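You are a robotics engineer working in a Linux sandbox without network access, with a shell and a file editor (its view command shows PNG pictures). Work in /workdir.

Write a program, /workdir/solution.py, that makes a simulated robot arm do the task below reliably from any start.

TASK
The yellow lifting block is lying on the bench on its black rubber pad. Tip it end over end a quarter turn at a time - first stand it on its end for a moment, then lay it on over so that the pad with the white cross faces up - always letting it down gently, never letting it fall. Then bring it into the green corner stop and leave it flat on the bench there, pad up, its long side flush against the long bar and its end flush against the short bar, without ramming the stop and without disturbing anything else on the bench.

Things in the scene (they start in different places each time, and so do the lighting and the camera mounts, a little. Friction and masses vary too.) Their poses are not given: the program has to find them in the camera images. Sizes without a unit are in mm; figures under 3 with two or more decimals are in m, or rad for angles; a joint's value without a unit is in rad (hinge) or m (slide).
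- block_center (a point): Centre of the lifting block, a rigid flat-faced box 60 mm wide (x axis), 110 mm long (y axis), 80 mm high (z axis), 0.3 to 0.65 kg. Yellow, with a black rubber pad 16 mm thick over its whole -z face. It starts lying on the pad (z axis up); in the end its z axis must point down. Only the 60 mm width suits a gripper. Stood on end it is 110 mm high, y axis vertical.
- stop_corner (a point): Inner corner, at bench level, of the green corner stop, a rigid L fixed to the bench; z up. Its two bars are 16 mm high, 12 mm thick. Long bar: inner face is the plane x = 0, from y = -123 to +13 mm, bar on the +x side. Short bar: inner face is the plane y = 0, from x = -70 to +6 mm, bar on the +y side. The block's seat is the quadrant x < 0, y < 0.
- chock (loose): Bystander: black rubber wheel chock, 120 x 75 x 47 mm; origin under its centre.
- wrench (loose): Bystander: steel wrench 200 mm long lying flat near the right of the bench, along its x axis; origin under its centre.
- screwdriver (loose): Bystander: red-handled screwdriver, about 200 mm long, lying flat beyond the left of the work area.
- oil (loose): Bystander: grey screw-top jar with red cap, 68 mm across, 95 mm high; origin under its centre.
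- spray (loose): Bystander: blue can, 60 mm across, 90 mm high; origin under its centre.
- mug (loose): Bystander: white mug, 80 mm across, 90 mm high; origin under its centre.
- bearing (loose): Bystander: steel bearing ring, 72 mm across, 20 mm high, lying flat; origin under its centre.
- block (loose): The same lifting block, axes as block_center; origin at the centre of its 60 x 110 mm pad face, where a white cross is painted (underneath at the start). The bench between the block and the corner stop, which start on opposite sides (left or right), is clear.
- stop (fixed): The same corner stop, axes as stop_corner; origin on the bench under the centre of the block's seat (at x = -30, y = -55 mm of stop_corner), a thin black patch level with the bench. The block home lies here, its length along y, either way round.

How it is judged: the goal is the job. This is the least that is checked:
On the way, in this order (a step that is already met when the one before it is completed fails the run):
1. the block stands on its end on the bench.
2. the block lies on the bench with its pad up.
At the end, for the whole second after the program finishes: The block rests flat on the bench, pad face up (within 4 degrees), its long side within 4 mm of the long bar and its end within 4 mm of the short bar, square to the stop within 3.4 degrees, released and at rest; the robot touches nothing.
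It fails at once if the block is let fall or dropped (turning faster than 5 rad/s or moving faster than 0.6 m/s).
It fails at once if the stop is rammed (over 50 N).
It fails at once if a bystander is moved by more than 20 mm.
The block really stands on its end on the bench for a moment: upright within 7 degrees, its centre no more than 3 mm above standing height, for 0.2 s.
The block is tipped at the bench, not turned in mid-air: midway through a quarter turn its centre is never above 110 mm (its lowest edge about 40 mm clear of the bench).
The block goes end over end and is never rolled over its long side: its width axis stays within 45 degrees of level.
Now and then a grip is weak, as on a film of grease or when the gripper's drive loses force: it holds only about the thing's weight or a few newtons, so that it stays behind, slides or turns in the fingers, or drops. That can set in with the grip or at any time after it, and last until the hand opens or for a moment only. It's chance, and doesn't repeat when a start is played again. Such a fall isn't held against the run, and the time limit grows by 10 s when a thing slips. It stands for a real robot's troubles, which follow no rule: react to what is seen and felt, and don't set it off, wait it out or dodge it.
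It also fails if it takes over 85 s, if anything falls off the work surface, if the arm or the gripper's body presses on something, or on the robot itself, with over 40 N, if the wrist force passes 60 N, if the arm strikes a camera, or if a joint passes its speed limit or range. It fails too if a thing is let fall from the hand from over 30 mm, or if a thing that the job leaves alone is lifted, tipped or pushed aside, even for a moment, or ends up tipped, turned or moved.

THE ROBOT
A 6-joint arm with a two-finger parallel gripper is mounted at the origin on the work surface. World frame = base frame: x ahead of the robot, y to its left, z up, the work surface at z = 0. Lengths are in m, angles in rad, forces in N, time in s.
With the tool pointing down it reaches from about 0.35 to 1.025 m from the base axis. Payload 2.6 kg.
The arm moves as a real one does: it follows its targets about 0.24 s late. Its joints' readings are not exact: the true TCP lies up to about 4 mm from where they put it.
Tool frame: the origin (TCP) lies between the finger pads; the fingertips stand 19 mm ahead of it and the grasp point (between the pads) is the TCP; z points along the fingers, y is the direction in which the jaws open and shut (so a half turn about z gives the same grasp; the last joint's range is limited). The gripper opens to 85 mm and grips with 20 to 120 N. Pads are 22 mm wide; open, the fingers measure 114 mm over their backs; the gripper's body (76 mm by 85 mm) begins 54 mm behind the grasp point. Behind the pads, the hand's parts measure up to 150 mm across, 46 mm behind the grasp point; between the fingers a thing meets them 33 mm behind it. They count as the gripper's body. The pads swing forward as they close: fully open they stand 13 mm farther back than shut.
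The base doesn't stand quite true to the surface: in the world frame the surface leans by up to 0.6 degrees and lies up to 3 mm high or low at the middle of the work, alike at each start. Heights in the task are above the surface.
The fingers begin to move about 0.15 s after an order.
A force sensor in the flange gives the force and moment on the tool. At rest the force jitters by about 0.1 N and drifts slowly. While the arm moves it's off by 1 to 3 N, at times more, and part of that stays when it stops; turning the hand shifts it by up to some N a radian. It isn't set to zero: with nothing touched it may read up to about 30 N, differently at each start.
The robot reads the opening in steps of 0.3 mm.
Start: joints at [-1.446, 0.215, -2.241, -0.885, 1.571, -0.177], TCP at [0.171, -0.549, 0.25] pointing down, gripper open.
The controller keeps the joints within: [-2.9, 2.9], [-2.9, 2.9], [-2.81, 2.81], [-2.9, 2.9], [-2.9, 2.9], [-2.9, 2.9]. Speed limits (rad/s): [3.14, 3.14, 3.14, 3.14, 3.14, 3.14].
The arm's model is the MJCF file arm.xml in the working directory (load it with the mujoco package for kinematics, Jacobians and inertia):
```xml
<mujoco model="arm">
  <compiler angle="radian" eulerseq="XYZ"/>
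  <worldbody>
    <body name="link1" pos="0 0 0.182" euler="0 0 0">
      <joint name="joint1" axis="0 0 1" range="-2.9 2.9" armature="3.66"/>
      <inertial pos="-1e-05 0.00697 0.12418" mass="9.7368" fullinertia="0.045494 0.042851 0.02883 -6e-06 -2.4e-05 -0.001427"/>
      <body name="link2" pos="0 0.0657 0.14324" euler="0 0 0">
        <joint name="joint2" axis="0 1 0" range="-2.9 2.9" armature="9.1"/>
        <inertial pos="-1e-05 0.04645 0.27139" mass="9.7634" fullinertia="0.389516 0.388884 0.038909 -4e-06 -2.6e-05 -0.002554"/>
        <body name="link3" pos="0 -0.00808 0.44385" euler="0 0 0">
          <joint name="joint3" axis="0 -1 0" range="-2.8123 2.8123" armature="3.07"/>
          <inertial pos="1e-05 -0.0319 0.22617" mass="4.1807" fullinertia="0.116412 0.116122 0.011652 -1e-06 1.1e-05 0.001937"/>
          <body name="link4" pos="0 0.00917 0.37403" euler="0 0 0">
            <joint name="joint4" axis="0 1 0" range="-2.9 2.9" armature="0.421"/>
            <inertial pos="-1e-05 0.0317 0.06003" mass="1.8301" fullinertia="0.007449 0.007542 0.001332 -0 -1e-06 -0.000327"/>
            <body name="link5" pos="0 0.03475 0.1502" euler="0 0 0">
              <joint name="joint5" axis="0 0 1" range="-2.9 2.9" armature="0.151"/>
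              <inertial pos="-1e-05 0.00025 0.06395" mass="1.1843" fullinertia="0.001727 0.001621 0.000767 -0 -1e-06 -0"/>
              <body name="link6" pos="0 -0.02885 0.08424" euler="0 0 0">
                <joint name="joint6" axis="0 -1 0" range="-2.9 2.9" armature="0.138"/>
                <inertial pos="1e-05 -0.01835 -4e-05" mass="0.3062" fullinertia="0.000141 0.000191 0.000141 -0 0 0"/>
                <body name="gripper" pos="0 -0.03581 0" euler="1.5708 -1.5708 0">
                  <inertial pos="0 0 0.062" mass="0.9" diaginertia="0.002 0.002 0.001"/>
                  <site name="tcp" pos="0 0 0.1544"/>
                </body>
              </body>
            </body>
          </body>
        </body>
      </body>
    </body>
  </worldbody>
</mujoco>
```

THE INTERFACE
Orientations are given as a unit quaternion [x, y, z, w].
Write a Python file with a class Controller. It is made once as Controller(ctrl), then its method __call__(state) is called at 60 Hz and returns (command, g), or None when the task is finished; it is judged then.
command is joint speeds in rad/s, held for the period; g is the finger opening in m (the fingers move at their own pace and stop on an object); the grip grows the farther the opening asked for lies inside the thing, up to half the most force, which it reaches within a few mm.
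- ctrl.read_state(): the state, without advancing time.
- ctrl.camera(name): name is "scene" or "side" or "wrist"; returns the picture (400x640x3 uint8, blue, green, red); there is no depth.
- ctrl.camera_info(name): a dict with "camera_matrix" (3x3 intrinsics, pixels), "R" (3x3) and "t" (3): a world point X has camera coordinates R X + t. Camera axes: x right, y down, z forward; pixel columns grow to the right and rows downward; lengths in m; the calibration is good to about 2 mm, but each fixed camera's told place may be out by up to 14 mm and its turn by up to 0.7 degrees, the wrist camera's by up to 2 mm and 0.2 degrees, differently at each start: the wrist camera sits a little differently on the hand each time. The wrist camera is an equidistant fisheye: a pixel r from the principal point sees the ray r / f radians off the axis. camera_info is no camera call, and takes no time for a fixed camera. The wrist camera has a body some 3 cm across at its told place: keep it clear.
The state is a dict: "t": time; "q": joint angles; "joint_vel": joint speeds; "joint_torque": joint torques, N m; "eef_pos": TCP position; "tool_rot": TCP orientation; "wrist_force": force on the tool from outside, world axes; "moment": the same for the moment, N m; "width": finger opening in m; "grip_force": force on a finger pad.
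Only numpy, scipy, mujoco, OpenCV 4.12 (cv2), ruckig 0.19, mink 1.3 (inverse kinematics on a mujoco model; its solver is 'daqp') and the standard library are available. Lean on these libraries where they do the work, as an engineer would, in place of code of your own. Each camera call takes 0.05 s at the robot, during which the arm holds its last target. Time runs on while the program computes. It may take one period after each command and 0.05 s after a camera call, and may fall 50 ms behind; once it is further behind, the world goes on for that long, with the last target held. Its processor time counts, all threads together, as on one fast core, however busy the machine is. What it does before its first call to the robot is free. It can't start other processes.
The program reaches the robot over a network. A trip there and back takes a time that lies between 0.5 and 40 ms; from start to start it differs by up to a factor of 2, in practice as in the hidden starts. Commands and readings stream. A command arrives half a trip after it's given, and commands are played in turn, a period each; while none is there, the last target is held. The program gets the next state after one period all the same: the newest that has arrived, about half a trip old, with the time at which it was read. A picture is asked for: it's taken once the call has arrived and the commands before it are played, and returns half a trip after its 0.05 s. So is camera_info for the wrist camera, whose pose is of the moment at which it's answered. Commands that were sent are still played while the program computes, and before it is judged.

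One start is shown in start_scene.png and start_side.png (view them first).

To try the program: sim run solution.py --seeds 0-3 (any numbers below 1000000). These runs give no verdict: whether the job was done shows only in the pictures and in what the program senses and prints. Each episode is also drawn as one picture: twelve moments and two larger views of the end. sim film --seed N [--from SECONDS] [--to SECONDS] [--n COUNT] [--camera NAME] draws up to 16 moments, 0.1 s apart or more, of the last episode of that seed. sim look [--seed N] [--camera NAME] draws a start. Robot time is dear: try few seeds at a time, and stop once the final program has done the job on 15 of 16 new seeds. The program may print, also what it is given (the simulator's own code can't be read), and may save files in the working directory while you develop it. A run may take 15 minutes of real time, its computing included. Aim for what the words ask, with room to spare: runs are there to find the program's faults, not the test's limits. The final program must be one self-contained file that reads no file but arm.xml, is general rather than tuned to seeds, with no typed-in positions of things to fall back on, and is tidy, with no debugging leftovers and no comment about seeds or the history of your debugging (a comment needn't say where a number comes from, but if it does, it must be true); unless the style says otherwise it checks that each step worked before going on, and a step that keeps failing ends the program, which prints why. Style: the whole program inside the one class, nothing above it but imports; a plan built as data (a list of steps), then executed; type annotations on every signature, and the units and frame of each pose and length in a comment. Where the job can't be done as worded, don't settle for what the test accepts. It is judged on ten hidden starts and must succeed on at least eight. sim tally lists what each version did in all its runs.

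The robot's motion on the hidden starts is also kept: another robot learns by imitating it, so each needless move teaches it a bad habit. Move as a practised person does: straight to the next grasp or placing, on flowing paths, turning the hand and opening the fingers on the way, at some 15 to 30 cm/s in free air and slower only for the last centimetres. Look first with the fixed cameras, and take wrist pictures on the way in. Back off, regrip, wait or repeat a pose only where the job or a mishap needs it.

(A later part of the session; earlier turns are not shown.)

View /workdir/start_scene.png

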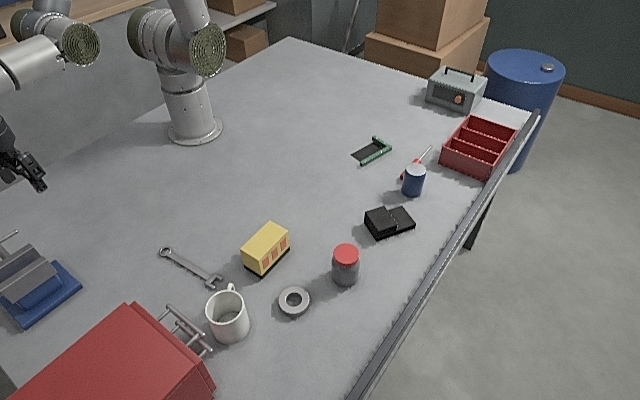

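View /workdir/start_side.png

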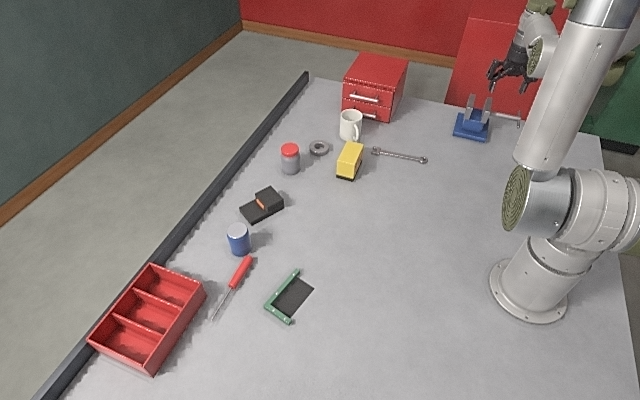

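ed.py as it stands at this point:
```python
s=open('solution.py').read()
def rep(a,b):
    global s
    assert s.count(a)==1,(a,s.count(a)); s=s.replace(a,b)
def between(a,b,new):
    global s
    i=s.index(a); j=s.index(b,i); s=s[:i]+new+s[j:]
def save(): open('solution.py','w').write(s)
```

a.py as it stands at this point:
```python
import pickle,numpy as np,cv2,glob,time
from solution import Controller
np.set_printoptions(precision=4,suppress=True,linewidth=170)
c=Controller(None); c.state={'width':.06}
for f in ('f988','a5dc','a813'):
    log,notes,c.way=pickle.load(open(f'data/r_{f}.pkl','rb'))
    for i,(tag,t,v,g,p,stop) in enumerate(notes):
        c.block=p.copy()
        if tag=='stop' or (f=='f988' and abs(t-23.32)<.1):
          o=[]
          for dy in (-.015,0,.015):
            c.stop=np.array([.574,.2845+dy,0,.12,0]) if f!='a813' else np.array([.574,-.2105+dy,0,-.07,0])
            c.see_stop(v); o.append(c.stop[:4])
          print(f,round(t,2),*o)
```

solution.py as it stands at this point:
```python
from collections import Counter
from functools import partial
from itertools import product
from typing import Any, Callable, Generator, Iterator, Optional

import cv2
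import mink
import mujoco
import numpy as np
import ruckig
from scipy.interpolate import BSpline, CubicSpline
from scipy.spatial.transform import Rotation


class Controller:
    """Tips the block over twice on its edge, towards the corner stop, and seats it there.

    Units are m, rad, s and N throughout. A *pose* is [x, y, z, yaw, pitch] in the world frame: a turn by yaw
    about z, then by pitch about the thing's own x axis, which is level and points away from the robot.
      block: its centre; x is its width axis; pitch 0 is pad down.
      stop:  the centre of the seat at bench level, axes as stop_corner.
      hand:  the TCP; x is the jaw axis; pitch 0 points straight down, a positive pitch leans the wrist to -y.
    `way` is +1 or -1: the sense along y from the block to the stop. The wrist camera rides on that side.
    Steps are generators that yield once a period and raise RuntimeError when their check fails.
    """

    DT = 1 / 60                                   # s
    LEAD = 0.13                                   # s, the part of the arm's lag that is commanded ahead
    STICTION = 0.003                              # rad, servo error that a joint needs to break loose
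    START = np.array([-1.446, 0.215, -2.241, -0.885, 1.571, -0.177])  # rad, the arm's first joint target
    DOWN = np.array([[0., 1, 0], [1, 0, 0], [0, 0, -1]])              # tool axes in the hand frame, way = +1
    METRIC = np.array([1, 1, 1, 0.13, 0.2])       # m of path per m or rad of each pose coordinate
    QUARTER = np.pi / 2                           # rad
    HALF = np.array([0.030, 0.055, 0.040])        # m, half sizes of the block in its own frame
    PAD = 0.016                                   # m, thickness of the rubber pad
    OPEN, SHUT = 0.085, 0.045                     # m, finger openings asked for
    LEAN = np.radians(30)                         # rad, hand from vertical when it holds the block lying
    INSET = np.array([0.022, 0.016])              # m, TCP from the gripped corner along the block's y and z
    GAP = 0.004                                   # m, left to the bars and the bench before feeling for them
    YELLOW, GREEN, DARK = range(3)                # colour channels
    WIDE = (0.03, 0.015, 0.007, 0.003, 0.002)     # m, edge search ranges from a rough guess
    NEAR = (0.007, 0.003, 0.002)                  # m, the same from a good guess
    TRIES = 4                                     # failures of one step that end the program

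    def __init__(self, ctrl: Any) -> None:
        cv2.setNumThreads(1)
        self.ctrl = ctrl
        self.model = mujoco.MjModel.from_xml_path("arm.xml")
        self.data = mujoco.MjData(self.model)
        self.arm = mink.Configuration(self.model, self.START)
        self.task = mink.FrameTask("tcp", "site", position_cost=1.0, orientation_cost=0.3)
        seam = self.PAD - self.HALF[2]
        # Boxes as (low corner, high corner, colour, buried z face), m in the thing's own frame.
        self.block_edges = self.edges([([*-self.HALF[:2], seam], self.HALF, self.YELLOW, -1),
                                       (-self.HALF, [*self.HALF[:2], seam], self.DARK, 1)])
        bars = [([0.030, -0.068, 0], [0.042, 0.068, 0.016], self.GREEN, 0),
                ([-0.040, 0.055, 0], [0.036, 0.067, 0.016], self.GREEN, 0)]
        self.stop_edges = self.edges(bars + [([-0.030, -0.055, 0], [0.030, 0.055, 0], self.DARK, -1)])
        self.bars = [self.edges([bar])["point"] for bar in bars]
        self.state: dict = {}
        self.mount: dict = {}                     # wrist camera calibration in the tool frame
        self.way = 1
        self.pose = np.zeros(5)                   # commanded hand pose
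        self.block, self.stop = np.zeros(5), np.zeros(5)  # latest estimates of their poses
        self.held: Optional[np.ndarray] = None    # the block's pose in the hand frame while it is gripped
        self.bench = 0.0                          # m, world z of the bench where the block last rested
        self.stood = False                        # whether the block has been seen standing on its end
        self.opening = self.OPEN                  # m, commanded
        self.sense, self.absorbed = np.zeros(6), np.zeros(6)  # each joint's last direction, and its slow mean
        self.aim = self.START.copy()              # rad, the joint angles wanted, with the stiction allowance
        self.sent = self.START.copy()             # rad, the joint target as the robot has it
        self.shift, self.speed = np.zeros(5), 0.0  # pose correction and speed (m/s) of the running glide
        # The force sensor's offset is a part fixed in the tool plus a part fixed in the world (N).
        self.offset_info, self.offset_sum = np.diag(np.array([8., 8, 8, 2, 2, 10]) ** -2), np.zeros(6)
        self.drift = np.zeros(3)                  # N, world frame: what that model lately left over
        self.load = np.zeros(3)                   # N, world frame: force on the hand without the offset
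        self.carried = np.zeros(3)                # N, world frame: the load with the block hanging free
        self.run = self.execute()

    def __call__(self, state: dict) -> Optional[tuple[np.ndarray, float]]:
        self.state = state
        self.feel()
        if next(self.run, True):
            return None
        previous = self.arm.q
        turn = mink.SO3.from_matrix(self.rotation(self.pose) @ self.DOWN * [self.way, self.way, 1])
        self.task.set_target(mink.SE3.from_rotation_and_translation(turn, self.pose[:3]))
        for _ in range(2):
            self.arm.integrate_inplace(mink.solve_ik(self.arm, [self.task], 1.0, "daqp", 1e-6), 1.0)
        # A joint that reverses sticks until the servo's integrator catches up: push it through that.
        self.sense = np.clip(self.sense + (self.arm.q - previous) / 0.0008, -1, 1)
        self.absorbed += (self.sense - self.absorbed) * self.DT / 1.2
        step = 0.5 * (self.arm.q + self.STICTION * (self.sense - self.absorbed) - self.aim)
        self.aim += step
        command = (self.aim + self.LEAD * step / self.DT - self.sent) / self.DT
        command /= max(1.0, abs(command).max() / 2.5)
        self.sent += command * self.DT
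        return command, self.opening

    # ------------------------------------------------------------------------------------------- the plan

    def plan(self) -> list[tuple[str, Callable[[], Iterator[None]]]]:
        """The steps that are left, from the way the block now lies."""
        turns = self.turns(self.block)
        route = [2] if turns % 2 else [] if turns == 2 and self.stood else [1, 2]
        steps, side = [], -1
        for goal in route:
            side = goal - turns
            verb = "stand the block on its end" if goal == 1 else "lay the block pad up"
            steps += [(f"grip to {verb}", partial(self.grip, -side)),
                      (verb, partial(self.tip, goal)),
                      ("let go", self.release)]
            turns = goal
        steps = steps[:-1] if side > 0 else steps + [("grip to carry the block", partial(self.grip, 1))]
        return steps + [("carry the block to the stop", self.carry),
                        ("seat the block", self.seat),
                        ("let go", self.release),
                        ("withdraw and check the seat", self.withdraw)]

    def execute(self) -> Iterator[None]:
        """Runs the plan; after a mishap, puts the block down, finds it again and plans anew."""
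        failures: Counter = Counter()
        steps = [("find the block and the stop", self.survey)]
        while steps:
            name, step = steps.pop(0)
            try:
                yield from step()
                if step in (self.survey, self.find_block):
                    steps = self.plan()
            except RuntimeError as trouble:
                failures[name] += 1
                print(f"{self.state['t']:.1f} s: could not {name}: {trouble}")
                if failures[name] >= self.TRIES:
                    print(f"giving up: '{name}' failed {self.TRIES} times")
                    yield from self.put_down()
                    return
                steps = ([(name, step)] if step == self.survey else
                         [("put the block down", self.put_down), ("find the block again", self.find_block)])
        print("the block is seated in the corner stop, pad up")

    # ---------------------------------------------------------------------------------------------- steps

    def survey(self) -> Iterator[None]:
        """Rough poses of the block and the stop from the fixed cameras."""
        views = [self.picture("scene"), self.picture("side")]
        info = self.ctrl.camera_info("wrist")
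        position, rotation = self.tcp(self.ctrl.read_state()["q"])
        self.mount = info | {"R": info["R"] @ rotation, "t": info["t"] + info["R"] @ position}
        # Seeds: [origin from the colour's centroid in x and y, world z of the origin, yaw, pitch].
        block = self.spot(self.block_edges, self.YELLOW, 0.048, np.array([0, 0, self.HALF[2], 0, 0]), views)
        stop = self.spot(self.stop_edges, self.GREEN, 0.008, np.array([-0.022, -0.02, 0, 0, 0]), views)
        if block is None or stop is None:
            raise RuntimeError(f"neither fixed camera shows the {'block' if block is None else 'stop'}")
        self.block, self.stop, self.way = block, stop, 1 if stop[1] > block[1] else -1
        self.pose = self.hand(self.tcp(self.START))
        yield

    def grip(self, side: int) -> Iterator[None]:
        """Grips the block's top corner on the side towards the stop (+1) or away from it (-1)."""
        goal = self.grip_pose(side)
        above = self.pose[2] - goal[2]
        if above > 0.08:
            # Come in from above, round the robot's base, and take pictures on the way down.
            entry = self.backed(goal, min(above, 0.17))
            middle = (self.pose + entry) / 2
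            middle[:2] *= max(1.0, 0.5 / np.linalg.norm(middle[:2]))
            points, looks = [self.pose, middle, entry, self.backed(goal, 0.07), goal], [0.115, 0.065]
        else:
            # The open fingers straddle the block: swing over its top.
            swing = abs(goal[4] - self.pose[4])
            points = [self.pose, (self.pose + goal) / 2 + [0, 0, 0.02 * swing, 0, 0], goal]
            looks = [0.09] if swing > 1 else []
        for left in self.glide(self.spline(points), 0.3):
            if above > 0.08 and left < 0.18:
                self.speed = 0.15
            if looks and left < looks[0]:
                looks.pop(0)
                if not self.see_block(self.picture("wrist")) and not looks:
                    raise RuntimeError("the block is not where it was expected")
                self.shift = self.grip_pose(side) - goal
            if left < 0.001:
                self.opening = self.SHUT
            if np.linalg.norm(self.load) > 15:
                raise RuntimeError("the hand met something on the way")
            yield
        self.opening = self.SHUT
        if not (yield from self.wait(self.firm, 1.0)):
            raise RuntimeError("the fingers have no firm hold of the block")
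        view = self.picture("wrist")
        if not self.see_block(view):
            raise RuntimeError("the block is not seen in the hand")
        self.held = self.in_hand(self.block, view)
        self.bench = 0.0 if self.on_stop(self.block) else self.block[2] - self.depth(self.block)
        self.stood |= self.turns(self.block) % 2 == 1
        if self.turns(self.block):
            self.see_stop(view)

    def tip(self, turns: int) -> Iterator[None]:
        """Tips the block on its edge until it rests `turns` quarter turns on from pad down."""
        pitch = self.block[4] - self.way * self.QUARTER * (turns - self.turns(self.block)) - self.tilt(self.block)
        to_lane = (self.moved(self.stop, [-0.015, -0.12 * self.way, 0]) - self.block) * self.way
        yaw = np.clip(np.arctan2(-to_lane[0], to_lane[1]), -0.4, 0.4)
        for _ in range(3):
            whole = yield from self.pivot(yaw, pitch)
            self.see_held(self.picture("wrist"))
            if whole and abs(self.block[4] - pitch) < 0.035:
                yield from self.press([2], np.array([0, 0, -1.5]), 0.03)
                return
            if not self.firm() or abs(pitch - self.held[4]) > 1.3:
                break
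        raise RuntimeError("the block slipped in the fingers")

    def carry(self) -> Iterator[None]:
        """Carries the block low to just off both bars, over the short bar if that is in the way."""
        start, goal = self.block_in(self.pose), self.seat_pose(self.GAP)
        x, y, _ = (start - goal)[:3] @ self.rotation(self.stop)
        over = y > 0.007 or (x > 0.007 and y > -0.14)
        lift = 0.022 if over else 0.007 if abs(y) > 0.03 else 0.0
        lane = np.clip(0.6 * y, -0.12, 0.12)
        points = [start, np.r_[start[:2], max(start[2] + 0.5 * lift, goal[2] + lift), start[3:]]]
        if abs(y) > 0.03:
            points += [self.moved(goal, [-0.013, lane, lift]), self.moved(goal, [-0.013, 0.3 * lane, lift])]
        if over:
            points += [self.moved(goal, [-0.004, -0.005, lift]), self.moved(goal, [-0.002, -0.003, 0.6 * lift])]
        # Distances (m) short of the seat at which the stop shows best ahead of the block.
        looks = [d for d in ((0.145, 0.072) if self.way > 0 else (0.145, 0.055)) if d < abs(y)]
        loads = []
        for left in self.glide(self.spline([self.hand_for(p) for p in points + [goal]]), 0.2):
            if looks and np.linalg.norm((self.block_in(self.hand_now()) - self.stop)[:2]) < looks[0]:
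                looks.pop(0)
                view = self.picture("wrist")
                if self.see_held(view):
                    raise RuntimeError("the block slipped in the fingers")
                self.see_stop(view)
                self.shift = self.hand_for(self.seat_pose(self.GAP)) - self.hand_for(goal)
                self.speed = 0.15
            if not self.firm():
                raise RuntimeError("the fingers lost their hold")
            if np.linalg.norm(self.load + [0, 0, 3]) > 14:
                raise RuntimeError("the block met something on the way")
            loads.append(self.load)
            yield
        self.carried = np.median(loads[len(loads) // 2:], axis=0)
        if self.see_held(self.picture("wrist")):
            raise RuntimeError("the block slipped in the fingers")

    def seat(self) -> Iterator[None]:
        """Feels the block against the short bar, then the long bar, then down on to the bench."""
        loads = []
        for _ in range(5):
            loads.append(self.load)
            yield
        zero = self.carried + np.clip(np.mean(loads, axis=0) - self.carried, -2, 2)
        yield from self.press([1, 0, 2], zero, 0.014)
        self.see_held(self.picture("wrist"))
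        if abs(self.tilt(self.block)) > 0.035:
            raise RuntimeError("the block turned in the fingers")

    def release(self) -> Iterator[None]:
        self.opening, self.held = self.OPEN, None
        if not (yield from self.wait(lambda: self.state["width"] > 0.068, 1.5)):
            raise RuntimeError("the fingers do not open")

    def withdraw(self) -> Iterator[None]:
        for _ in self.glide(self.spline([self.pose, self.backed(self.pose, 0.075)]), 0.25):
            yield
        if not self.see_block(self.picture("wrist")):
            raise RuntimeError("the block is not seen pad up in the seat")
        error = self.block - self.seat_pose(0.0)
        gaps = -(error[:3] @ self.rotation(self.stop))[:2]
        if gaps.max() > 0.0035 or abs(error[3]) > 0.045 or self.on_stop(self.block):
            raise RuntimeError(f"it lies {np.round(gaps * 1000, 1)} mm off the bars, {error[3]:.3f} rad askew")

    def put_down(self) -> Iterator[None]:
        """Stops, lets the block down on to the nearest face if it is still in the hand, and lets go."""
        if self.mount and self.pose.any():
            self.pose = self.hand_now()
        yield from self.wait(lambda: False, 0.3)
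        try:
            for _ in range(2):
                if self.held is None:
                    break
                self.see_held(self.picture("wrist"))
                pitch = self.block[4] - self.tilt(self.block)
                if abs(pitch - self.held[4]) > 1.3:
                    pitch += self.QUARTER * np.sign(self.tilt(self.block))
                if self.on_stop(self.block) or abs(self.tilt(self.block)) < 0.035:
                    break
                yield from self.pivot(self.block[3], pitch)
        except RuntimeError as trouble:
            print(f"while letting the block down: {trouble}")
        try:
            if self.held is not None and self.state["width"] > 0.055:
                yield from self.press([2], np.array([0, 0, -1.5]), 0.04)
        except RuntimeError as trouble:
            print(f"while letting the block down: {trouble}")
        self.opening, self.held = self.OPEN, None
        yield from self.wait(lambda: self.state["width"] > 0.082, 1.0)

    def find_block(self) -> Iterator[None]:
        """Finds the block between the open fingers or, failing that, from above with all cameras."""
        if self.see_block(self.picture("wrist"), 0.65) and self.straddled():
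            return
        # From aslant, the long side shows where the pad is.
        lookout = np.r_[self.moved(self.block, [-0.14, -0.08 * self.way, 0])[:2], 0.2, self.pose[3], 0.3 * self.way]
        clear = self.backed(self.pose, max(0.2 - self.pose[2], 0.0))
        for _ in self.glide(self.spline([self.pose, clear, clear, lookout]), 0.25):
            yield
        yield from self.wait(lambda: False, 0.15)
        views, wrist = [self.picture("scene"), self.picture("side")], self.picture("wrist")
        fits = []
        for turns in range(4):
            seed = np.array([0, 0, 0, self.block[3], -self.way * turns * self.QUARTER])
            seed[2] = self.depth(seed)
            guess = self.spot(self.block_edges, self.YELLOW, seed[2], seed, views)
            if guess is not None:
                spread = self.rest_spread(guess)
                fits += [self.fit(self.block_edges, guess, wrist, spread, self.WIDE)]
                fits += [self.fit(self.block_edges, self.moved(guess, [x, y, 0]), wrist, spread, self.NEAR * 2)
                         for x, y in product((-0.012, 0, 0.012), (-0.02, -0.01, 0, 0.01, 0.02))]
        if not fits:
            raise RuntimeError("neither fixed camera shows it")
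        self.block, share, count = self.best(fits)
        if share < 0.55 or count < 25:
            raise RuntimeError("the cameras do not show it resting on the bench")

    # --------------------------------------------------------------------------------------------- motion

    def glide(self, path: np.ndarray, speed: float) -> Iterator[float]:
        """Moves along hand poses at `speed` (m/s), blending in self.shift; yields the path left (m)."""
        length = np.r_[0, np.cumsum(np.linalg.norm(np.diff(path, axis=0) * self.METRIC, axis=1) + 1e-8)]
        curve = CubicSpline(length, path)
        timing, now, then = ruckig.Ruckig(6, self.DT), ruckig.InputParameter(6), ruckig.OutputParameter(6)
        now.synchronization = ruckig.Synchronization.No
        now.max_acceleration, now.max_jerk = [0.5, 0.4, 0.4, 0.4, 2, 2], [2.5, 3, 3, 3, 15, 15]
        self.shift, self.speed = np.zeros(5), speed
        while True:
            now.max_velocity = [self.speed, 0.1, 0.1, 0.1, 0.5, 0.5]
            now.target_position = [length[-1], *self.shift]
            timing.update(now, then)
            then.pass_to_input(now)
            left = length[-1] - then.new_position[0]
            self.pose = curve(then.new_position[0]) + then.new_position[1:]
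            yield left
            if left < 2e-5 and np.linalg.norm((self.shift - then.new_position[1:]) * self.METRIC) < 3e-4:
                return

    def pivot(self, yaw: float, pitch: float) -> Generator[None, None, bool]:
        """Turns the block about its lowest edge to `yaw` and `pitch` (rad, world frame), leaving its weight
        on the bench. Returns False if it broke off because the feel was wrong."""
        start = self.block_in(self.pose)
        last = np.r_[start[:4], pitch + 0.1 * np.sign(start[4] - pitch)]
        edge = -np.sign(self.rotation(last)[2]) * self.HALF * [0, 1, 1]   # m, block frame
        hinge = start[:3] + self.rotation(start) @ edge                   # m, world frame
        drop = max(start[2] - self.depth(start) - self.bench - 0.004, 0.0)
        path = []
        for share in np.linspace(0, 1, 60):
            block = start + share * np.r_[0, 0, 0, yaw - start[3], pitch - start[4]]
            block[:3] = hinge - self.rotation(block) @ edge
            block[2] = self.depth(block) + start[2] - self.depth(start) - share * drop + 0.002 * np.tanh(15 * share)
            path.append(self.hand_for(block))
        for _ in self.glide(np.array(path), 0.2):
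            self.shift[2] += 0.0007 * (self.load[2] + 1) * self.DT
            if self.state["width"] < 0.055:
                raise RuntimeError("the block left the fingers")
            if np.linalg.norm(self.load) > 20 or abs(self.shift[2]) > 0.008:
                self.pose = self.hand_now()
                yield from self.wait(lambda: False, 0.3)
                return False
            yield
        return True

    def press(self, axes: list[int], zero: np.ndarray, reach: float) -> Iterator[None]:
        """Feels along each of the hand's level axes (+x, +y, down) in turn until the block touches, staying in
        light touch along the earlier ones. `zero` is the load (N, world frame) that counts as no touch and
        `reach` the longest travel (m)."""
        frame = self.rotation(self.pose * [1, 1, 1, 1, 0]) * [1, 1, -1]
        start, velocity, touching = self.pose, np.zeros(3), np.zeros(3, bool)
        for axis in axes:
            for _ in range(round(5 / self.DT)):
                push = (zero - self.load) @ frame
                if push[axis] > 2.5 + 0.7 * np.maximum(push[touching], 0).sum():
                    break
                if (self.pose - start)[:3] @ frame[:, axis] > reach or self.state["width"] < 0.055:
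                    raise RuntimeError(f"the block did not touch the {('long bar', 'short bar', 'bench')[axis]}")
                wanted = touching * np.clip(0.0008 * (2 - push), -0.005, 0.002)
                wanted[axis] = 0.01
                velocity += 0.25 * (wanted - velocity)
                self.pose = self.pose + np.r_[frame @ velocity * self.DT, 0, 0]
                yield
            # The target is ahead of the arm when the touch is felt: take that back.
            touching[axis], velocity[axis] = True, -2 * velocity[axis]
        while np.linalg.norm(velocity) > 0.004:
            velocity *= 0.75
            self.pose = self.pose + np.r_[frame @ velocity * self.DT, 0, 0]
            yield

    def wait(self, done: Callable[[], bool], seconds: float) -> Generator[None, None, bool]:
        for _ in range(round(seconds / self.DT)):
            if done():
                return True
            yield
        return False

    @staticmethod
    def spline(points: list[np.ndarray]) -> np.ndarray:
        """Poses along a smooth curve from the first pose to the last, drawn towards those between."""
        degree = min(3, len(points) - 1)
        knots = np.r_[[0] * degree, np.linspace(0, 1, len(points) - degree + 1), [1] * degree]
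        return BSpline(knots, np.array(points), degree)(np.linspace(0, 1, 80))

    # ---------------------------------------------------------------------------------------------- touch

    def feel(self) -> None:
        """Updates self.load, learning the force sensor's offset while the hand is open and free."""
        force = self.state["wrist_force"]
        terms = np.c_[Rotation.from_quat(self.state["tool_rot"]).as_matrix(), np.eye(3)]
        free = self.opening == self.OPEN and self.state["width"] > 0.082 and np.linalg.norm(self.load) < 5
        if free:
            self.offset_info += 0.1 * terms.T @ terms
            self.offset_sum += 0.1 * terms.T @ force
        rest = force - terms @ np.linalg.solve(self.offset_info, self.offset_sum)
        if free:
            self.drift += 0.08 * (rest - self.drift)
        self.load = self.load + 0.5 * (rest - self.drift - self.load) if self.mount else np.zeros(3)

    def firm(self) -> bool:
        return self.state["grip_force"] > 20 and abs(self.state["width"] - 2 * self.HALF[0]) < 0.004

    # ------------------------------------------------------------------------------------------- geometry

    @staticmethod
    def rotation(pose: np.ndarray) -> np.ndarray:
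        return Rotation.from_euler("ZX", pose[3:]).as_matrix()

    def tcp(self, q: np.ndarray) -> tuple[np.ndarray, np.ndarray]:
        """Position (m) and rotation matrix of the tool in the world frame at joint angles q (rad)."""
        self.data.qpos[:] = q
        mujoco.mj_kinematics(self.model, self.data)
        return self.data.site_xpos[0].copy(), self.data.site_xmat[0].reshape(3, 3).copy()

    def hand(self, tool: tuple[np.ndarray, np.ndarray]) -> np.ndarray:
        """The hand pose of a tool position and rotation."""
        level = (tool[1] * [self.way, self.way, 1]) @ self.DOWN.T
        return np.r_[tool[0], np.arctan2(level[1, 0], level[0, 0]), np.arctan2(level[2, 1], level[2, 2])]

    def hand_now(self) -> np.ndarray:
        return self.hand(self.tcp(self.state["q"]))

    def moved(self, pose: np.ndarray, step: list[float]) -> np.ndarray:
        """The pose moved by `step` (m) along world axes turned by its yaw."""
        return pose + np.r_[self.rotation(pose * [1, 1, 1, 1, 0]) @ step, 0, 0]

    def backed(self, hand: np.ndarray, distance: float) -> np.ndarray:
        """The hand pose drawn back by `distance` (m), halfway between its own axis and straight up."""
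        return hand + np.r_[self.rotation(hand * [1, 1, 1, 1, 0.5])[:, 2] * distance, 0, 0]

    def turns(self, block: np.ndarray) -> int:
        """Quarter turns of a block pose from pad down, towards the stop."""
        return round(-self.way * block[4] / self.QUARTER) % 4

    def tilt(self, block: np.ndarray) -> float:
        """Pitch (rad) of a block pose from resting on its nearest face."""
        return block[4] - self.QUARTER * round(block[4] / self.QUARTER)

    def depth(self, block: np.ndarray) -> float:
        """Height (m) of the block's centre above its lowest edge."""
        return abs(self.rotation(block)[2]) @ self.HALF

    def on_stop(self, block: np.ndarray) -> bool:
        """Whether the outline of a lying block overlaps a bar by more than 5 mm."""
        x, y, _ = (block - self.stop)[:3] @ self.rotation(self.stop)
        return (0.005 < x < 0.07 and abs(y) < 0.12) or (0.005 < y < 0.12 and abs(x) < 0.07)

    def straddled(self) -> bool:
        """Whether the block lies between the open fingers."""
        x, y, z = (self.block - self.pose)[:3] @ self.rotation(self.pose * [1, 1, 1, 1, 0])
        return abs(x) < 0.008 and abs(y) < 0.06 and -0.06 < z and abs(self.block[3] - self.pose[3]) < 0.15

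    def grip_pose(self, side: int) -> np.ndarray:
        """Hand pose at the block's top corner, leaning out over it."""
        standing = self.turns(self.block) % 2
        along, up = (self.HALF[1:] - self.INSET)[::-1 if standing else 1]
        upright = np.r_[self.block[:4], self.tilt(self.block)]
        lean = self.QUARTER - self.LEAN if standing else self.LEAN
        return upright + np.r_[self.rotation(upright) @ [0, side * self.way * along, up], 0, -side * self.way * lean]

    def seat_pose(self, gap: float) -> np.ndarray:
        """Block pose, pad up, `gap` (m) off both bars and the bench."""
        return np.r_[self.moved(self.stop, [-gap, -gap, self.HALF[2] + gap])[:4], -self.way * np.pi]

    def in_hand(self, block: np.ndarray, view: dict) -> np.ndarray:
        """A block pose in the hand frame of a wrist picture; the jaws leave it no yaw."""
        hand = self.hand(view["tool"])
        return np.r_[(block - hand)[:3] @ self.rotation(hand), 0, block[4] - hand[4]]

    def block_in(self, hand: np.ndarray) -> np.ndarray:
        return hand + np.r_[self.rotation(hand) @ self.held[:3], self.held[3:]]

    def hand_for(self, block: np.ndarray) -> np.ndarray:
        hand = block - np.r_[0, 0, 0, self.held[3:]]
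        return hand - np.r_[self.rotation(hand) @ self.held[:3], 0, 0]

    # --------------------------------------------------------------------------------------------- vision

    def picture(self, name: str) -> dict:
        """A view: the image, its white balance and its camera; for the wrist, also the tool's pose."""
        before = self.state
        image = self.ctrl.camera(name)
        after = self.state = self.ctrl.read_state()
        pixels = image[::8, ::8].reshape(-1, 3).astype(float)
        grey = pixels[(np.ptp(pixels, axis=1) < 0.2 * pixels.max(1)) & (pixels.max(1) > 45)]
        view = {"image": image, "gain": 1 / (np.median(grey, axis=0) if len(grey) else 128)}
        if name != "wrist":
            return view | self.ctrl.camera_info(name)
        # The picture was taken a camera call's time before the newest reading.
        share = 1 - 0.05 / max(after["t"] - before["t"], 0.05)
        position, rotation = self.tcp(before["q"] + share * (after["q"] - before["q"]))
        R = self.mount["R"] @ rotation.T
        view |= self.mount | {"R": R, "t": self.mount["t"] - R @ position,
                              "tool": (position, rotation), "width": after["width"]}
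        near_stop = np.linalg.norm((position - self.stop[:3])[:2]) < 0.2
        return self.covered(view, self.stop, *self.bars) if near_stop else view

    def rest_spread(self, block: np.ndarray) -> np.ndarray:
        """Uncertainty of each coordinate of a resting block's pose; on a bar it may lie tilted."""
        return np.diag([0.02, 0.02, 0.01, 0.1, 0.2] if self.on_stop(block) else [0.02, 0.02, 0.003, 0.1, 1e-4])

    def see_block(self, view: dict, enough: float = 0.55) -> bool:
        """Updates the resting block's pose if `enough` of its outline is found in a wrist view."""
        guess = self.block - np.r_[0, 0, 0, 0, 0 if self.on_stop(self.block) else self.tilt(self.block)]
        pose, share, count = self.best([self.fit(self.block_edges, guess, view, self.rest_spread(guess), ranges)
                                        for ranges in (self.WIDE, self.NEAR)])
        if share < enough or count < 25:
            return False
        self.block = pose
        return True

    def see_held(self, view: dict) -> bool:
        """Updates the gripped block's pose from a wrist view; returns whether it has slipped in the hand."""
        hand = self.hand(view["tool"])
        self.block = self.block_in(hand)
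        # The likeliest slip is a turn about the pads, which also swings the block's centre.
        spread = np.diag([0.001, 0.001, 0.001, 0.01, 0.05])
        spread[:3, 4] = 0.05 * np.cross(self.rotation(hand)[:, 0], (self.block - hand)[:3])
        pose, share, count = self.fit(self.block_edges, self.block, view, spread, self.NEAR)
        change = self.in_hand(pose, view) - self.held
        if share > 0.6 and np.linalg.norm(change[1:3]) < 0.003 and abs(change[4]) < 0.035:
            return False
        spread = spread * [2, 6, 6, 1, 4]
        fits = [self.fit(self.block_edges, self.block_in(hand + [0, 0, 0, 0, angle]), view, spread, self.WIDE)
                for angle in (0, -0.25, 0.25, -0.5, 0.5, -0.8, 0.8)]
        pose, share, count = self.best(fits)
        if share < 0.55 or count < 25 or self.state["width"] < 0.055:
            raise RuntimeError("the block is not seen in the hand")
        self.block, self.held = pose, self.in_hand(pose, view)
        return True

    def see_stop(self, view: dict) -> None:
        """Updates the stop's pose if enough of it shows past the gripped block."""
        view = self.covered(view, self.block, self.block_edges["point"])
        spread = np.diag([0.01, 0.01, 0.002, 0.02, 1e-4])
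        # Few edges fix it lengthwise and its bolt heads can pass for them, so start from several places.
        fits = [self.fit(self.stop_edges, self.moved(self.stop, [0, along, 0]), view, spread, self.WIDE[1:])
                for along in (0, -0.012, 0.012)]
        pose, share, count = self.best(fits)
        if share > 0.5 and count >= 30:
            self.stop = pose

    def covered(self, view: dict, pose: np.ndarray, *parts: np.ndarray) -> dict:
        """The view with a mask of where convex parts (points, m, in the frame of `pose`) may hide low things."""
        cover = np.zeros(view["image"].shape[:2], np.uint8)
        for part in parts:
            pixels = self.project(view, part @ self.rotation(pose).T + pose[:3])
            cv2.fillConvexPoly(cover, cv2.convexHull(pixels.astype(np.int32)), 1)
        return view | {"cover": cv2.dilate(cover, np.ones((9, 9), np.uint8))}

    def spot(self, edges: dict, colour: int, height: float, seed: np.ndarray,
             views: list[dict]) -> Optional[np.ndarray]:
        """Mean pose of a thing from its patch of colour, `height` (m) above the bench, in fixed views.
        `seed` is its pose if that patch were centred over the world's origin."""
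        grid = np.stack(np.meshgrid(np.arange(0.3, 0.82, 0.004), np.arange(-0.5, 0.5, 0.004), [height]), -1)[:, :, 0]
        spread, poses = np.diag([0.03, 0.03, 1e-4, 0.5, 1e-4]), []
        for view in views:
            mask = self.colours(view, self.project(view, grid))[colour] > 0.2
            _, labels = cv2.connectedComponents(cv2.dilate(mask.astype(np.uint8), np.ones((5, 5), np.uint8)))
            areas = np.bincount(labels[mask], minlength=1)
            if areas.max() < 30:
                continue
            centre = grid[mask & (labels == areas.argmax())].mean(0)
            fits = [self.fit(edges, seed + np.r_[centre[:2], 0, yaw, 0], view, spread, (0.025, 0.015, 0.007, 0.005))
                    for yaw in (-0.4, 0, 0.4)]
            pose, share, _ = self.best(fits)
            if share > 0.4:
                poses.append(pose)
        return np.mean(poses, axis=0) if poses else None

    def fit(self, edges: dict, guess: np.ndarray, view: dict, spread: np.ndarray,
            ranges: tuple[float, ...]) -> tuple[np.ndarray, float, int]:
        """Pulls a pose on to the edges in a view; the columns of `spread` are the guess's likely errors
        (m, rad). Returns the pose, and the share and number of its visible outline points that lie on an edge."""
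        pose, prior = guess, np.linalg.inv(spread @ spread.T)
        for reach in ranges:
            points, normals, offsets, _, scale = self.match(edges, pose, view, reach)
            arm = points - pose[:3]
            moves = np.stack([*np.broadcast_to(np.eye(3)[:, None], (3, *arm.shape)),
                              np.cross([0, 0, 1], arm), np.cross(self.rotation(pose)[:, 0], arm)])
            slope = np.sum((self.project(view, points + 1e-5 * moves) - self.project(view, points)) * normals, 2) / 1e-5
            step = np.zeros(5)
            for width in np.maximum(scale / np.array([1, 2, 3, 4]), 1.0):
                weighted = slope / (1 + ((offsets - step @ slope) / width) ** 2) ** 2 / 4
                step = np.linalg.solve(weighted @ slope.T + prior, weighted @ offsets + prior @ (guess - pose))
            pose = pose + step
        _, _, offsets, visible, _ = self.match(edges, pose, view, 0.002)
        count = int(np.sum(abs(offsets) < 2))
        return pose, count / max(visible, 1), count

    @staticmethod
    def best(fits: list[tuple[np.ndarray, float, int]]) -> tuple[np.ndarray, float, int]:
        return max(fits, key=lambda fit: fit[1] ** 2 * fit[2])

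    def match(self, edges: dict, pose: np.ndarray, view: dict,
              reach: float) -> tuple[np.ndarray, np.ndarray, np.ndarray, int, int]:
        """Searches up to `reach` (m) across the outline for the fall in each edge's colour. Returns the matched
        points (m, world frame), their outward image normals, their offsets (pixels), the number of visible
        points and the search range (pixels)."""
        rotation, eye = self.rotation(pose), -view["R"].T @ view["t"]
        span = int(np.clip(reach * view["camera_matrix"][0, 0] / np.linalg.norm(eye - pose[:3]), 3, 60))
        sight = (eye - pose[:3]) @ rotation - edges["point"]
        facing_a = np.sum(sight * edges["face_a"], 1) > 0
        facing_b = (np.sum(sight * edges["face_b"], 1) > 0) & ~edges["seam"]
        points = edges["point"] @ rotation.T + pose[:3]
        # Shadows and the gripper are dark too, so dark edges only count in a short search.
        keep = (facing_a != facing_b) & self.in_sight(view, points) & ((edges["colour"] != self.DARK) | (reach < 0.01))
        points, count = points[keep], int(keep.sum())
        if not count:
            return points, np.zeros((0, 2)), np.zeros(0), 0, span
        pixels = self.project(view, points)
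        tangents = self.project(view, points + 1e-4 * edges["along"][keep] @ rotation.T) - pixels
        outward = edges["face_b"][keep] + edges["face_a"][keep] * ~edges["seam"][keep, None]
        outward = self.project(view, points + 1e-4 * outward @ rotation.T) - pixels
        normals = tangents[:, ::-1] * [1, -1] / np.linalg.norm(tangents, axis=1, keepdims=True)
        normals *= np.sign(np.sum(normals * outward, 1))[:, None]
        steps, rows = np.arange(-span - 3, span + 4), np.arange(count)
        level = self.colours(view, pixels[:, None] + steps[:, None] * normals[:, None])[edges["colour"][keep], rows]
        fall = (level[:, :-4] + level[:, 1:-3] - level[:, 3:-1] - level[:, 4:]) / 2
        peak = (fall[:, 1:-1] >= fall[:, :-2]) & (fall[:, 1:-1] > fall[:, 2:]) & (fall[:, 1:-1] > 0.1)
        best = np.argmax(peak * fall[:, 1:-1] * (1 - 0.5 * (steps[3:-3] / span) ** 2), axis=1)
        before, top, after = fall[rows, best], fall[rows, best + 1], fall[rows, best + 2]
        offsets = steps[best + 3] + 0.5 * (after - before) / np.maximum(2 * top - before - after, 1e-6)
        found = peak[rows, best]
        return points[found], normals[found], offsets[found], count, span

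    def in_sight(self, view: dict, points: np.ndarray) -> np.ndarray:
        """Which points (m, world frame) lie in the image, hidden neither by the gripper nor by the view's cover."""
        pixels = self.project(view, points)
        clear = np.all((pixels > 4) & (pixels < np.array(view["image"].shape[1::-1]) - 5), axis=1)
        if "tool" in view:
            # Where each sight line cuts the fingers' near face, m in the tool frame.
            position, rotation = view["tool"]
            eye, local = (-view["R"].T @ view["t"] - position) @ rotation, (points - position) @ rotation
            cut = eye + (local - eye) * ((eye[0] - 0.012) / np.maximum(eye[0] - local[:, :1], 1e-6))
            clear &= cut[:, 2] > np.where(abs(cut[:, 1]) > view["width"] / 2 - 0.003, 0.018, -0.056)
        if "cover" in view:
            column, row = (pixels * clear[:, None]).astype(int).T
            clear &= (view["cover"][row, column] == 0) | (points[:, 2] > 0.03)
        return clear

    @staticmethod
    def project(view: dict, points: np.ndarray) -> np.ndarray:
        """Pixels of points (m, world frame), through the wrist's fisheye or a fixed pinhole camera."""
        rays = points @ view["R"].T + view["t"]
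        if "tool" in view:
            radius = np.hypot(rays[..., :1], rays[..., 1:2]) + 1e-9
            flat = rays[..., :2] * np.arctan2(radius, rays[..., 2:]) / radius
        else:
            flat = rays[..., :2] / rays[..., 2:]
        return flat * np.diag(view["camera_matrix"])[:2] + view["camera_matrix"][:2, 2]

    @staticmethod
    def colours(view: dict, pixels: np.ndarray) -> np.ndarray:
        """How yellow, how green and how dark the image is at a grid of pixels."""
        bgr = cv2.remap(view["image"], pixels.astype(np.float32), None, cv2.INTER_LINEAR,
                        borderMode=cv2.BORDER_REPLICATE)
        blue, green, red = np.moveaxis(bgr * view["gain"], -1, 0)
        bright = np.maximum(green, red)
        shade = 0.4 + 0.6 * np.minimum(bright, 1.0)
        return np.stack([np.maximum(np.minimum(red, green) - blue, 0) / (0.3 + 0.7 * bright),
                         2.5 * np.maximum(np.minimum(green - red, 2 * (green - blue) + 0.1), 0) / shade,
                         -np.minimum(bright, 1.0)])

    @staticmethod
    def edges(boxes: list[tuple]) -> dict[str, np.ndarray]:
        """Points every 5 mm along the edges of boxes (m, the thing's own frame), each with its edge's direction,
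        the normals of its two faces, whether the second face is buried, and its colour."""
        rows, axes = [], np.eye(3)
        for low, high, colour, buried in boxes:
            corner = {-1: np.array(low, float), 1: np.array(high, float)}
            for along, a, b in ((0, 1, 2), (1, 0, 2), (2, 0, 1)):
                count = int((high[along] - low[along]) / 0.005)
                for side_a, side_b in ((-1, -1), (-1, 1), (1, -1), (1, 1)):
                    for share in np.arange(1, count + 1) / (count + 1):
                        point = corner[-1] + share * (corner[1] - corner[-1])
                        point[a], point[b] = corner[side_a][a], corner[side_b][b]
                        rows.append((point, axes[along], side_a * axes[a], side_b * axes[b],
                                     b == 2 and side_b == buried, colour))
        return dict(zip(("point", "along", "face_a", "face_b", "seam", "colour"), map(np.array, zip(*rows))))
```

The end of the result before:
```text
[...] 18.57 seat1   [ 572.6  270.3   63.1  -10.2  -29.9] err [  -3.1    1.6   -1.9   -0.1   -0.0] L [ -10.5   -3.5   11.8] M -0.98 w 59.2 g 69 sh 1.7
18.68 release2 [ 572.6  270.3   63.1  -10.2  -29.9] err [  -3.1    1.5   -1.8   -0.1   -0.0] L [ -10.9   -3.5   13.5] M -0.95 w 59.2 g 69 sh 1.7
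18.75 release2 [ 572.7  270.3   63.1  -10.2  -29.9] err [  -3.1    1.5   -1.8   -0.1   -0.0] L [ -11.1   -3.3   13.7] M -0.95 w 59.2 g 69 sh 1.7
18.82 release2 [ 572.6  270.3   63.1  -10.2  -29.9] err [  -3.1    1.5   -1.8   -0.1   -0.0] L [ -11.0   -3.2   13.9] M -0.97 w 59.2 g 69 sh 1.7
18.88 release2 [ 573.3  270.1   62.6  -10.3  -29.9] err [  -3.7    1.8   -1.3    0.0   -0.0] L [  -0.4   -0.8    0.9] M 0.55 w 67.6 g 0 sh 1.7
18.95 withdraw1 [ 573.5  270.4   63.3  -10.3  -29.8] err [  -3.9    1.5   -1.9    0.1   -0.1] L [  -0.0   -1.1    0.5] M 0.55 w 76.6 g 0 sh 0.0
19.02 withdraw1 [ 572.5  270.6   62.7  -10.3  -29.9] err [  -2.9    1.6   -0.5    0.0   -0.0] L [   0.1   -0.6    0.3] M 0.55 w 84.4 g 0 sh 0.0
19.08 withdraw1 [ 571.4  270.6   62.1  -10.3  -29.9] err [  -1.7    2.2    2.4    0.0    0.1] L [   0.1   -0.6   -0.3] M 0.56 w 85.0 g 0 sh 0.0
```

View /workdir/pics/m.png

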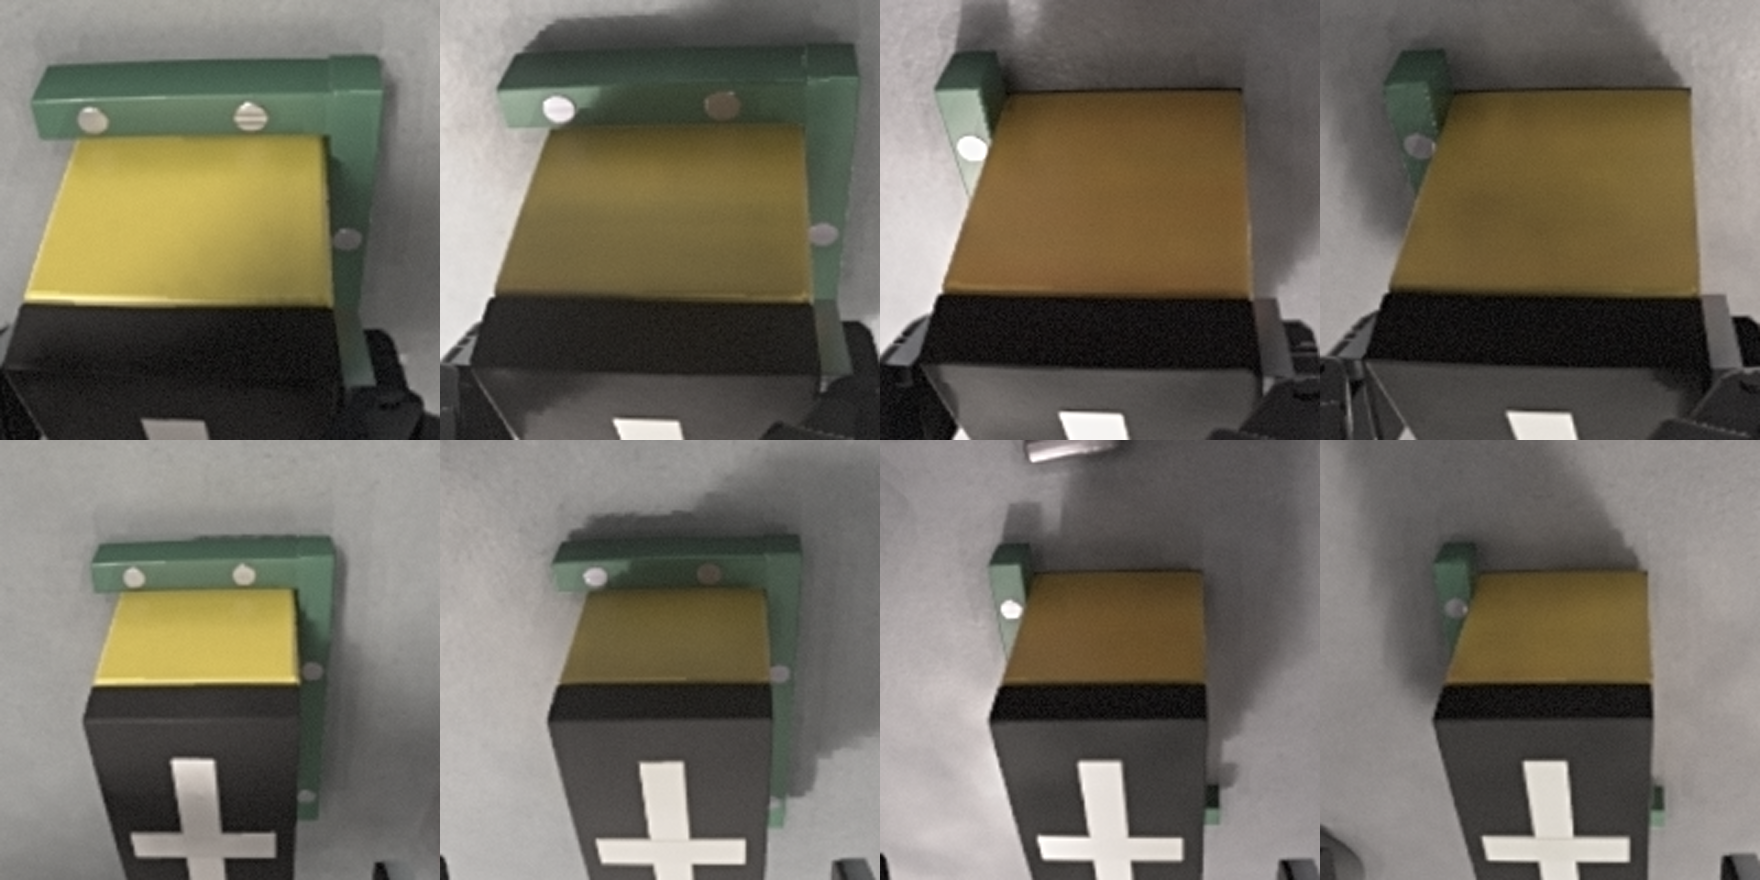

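```bash
cd /workdir; cat > a.py <<'E'
import pickle,numpy as np
from solution import Controller
np.set_printoptions(precision=1,suppress=True,linewidth=170)
c=Controller(None); c.state={'width':.06}
D={f:pickle.load(open(f'data/r_{f}.pkl','rb')) for f in ('beb6','f701','ba19','d92e','a813')}
for ins in (0,.0003,.0006):
  H=c.HALF-ins; seam=c.PAD-c.HALF[2]
  c.block_edges=c.edges([([*-H[:2], seam], H, 0, -1),(-H, [*H[:2], seam], 2, 1)])
  for f,(log,notes,c.way) in D.items():
    o=[]
    for tag,t,v,g,p,stop in notes:
        c.block=p.copy(); c.stop=stop.copy()
        if tag=='block' and t<11: c.see_block(v); o.append((c.block[2]-c.depth(c.block))*1e3)
    c.see_block(v); e=c.block-c.seat_pose(0); a=-(e[:3]@c.rotation(c.stop))*1e3
    s=c.stop.copy(); c.see_stop(v); e=c.block-c.seat_pose(0); b=-(e[:3]@c.rotation(c.stop))*1e3
    print(ins,f,np.array(o),a,b,(c.stop-s)*1e3)
E
python a.py
```

```text
0 beb6 [-0.7  0.5 -1.4 -0.9] [1.1 3.6 1.8] [1.1 2.5 1.6] [ 0.2 -1.1 -0.2 -3.   0. ]
0 f701 [-0.4 -3.4 -3.8 -3.1] [-0.7  2.9  2.1] [-0.3  2.   1.9] [ 0.2 -1.  -0.2 -1.8 -0. ]
0 ba19 [3.7 2.8 0.9 0.5] [ 1.  -1.5  2. ] [ 1.  -1.5  2. ] [0. 0. 0. 0. 0.]
0 d92e [ 5.3  1.7 -0.2 -1.1] [ 0.7 -1.3  1.6] [ 0.7 -1.3  1.6] [0. 0. 0. 0. 0.]
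0 a813 [-4.5  3.   1.1  0. ] [ 1.2 -1.1  1.6] [ 1.2 -1.1  1.6] [0. 0. 0. 0. 0.]
0.0003 beb6 [ 0.4  2.1 -0.3  0.7] [0.9 2.2 0.5] [1.  1.1 0.3] [ 0.2 -1.1 -0.2 -3.   0. ]
0.0003 f701 [ 1.3 -1.9 -2.7 -1.5] [-0.8  1.6  0.7] [-0.5  0.6  0.6] [ 0.2 -1.  -0.2 -1.8 -0. ]
0.0003 ba19 [5.3 4.4 2.1 1.8] [ 1.2 -0.2  0.7] [ 1.2 -0.2  0.7] [0. 0. 0. 0. 0.]
0.0003 d92e [6.6 3.3 0.9 0.2] [ 0.8 -0.   0.3] [ 0.8 -0.   0.3] [0. 0. 0. 0. 0.]
0.0003 a813 [-2.8  4.5  2.3  1.4] [1.4 0.2 0.3] [1.4 0.2 0.3] [0. 0. 0. 0. 0.]
0.0006 beb6 [1.4 3.4 0.8 2. ] [ 0.8  0.9 -0.8] [ 0.8 -0.2 -1. ] [ 0.2 -1.1 -0.2 -3.   0. ]
0.0006 f701 [ 2.  -0.8 -1.6 -0.1] [-1.   0.2 -0.6] [-0.6 -0.8 -0.8] [ 0.2 -1.  -0.2 -1.8 -0. ]
0.0006 ba19 [6.4 5.6 3.2 3.4] [ 1.4  1.1 -0.6] [ 1.4  1.1 -0.6] [0. 0. 0. 0. 0.]
0.0006 d92e [7.2 4.8 2.1 1.5] [ 1.   1.3 -1.1] [ 1.   1.3 -1.1] [0. 0. 0. 0. 0.]
0.0006 a813 [-2.8  5.9  3.4  2.9] [ 1.6  1.6 -1. ] [ 1.6  1.6 -1. ] [0. 0. 0. 0. 0.]
```

```bash
cd /workdir; python - <<'E'
from ed import *
between("        seam = self.PAD","        bars = [",'''        seam = self.PAD - self.HALF[2]
        half = self.HALF - 0.00035                # m, the block's outline shows a little inside its true size
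        # Boxes as (low corner, high corner, colour, buried z face), m in the thing's own frame.
        self.block_edges = self.edges([([*-half[:2], seam], half, self.YELLOW, -1),
                                       (-half, [*half[:2], seam], self.DARK, 1)])
''')
rep("    YELLOW, GREEN","    LEVEL = 0.045                                 # rad, tilt of the block that counts as none\n    MAX_LEAN = 1.3                                # rad, hand from vertical beyond which it nears the bench\n    YELLOW, GREEN")
import ed
ed.s=ed.s.replace("0.035:","self.LEVEL:").replace("> 1.3:","> self.MAX_LEAN:")
rep("        yaw = np.clip(np.arctan2(-to_lane[0], to_lane[1]), -0.4, 0.4)\n","""        # Turn towards the stop's yaw as far as keeps the block heading down the clear bench.
        heading = np.clip(np.arctan2(-to_lane[0], to_lane[1]), -0.3, 0.3)
        yaw = np.clip((self.block[3] + self.stop[3]) / 2, heading - 0.15, heading + 0.15)
""")
between("        for _ in self.glide(np.array(path), 0.2):","                self.pose = self.hand_now()\n                yield from self.wait(lambda: False, 0.3)\n                return False",'''        for left in self.glide(np.array(path), 0.2):
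            if left < 0.05:
                self.speed = 0.06
            self.shift[2] = max(self.shift[2] + 0.0007 * (self.load[2] + 1) * self.DT, -0.004)
            if self.state["width"] < 0.055:
                raise RuntimeError("the block left the fingers")
            if np.linalg.norm(self.load) > 28 or self.shift[2] > 0.009:
''')
rep("if np.linalg.norm(self.load + [0, 0, 3]) > 14:","if np.linalg.norm(self.load + [0, 0, 3]) > (14 if len(loads) > 25 else 30):")
rep("wanted[axis] = 0.01\n","wanted[axis] = (0.012, 0.015, 0.009)[axis]\n")
between("        pose, share, count = self.fit(self.block_edges, self.block, view, spread, self.NEAR)","    def see_stop",'''        fits = [self.fit(self.block_edges, self.block, view, spread, self.NEAR)]
        if fits[0][1] < 0.6 or self.slipped(fits[0][0], view):
            fits += [self.fit(self.block_edges, self.block_in(hand + [0, 0, 0, 0, angle]), view,
                              spread * [2, 6, 6, 1, 4], self.WIDE) for angle in (0, -0.25, 0.25, -0.5, 0.5, -0.8, 0.8)]
        pose, share, count = self.best(fits)
        if share < 0.5 or count < 20 or self.state["width"] < 0.055:
            raise RuntimeError("the block is not seen in the hand")
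        if not self.slipped(pose, view):
            return False
        self.block, self.held = pose, self.in_hand(pose, view)
        return True

    def slipped(self, block: np.ndarray, view: dict) -> bool:
        """Whether a block pose seen in a wrist view differs from the one it was gripped in."""
        change = self.in_hand(block, view) - self.held
        return np.linalg.norm(change[1:3]) > 0.0035 or abs(change[4]) > self.LEVEL

''')
rep('''        if not self.see_block(self.picture("wrist")):
            raise RuntimeError("the block is not seen pad up in the seat")
''','''        view = self.picture("wrist")
        if not self.see_block(view):
            raise RuntimeError("the block is not seen pad up in the seat")
        self.see_stop(view)
''')
save()
E
. ./mk.sh; mk 1 []; sim run dev.py --seeds 6-9 | grep -v " block True\|held False\|stop span"
```

```text
seed 6: ran (19.16 s, 0.07 s of it while the program computed)
  peaks (forces smoothed over 0.04 s; joint_speed as a share of its limit): {'wrist_N': 21.39, 'joint_speed': 0.52}
  printed:
    6.31 tip1 press [2] [0. 0. 0.] [0.6904 2.6589 1.3835]
    12.05 tip2 press [2] [ 0.      0.     -0.0029] [-5.0399  1.3253  6.5773]
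    16.48 seat1 press [1, 0, 2] [ 0.0027  0.0064 -0.0029] [-14.4234  -6.1203  16.0438]
    END way 1 gaps [-0.4625  0.5731 -0.2149] yaw deg -0.13 fit 0.90 86
    the block is seated in the corner stop, pad up
    data/r_ddc3.pkl
seed 7: ran (19.92 s, 0.07 s of it while the program computed)
  peaks (forces smoothed over 0.04 s; joint_speed as a share of its limit): {'wrist_N': 8.93, 'joint_speed': 0.48}
  printed:
    8.03 tip1 press [2] [ 0.      0.     -0.0014] [-5.208  -4.083   8.2417]
    13.22 tip2 press [2] [0. 0. 0.] [-2.0289 -1.45    1.273 ]
    17.24 seat1 press [1, 0, 2] [ 0.0017  0.0028 -0.0033] [-4.9848  1.8777  7.3668]
    END way -1 gaps [ 1.9026  1.5352 -0.5666] yaw deg 0.11 fit 0.93 103
    the block is seated in the corner stop, pad up
    data/r_0ca2.pkl
seed 8: ran (18.62 s, 0.07 s of it while the program computed)
  peaks (forces smoothed over 0.04 s; joint_speed as a share of its limit): {'wrist_N': 15.53, 'joint_speed': 0.58}
  printed:
    6.46 tip1 press [2] [0. 0. 0.] [1.6941 2.8287 1.9407]
    11.93 tip2 press [2] [ 0.      0.     -0.0005] [-2.3542  0.0987  7.5549]
    15.95 seat1 press [1, 0, 2] [ 0.0019  0.0048 -0.0044] [-11.2897  -3.5285  11.1663]
    END way 1 gaps [-0.5351  1.462   0.3189] yaw deg 0.25 fit 0.95 92
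    the block is seated in the corner stop, pad up
    data/r_6ed3.pkl
seed 9: ran (23.11 s, 0.07 s of it while the program computed)
  peaks (forces smoothed over 0.04 s; joint_speed as a share of its limit): {'wrist_N': 13.51, 'joint_speed': 0.47}
  printed:
    3.86 grip1 block False [ 0.5747  0.2881  0.041   0.1735 -0.    ] [ 0.0054 -0.0125  0.001  -0.0203 -0.    ] 0.53 72
    7.85 tip1 press [2] [ 0.      0.     -0.0001] [-7.4035 -6.0427 10.3662]
    13.40 tip2 press [2] [ 0.      0.     -0.0014] [-3.2385  0.8378  1.919 ]
    16.4 s: could not carry the block to the stop: the block met something on the way
    16.71 put_down1 press [2] [0. 0. 0.] [ 0.6151 -2.5598  2.6909]
    17.09 put_down1 plan [ 0.5864 -0.2726  0.04    0.2564  3.1416] (0.7631578947368421, 58)
    20.43 seat1 press [1, 0, 2] [ 0.0011  0.0059 -0.0074] [-8.9116 -2.6799 10.5509]
    END way -1 gaps [ 1.0244 -0.7942 -0.1954] yaw deg 0.23 fit 0.96 107
    the block is seated in the corner stop, pad up
    data/r_8bdb.pkl
seed 6 drawn, picture: /workdir/pics/film_35_6.png
seed 7 drawn, picture: /workdir/pics/film_35_7.png
seed 8 drawn, picture: /workdir/pics/film_35_8.png
seed 9 drawn, picture: /workdir/pics/film_35_9.png
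4 run
```

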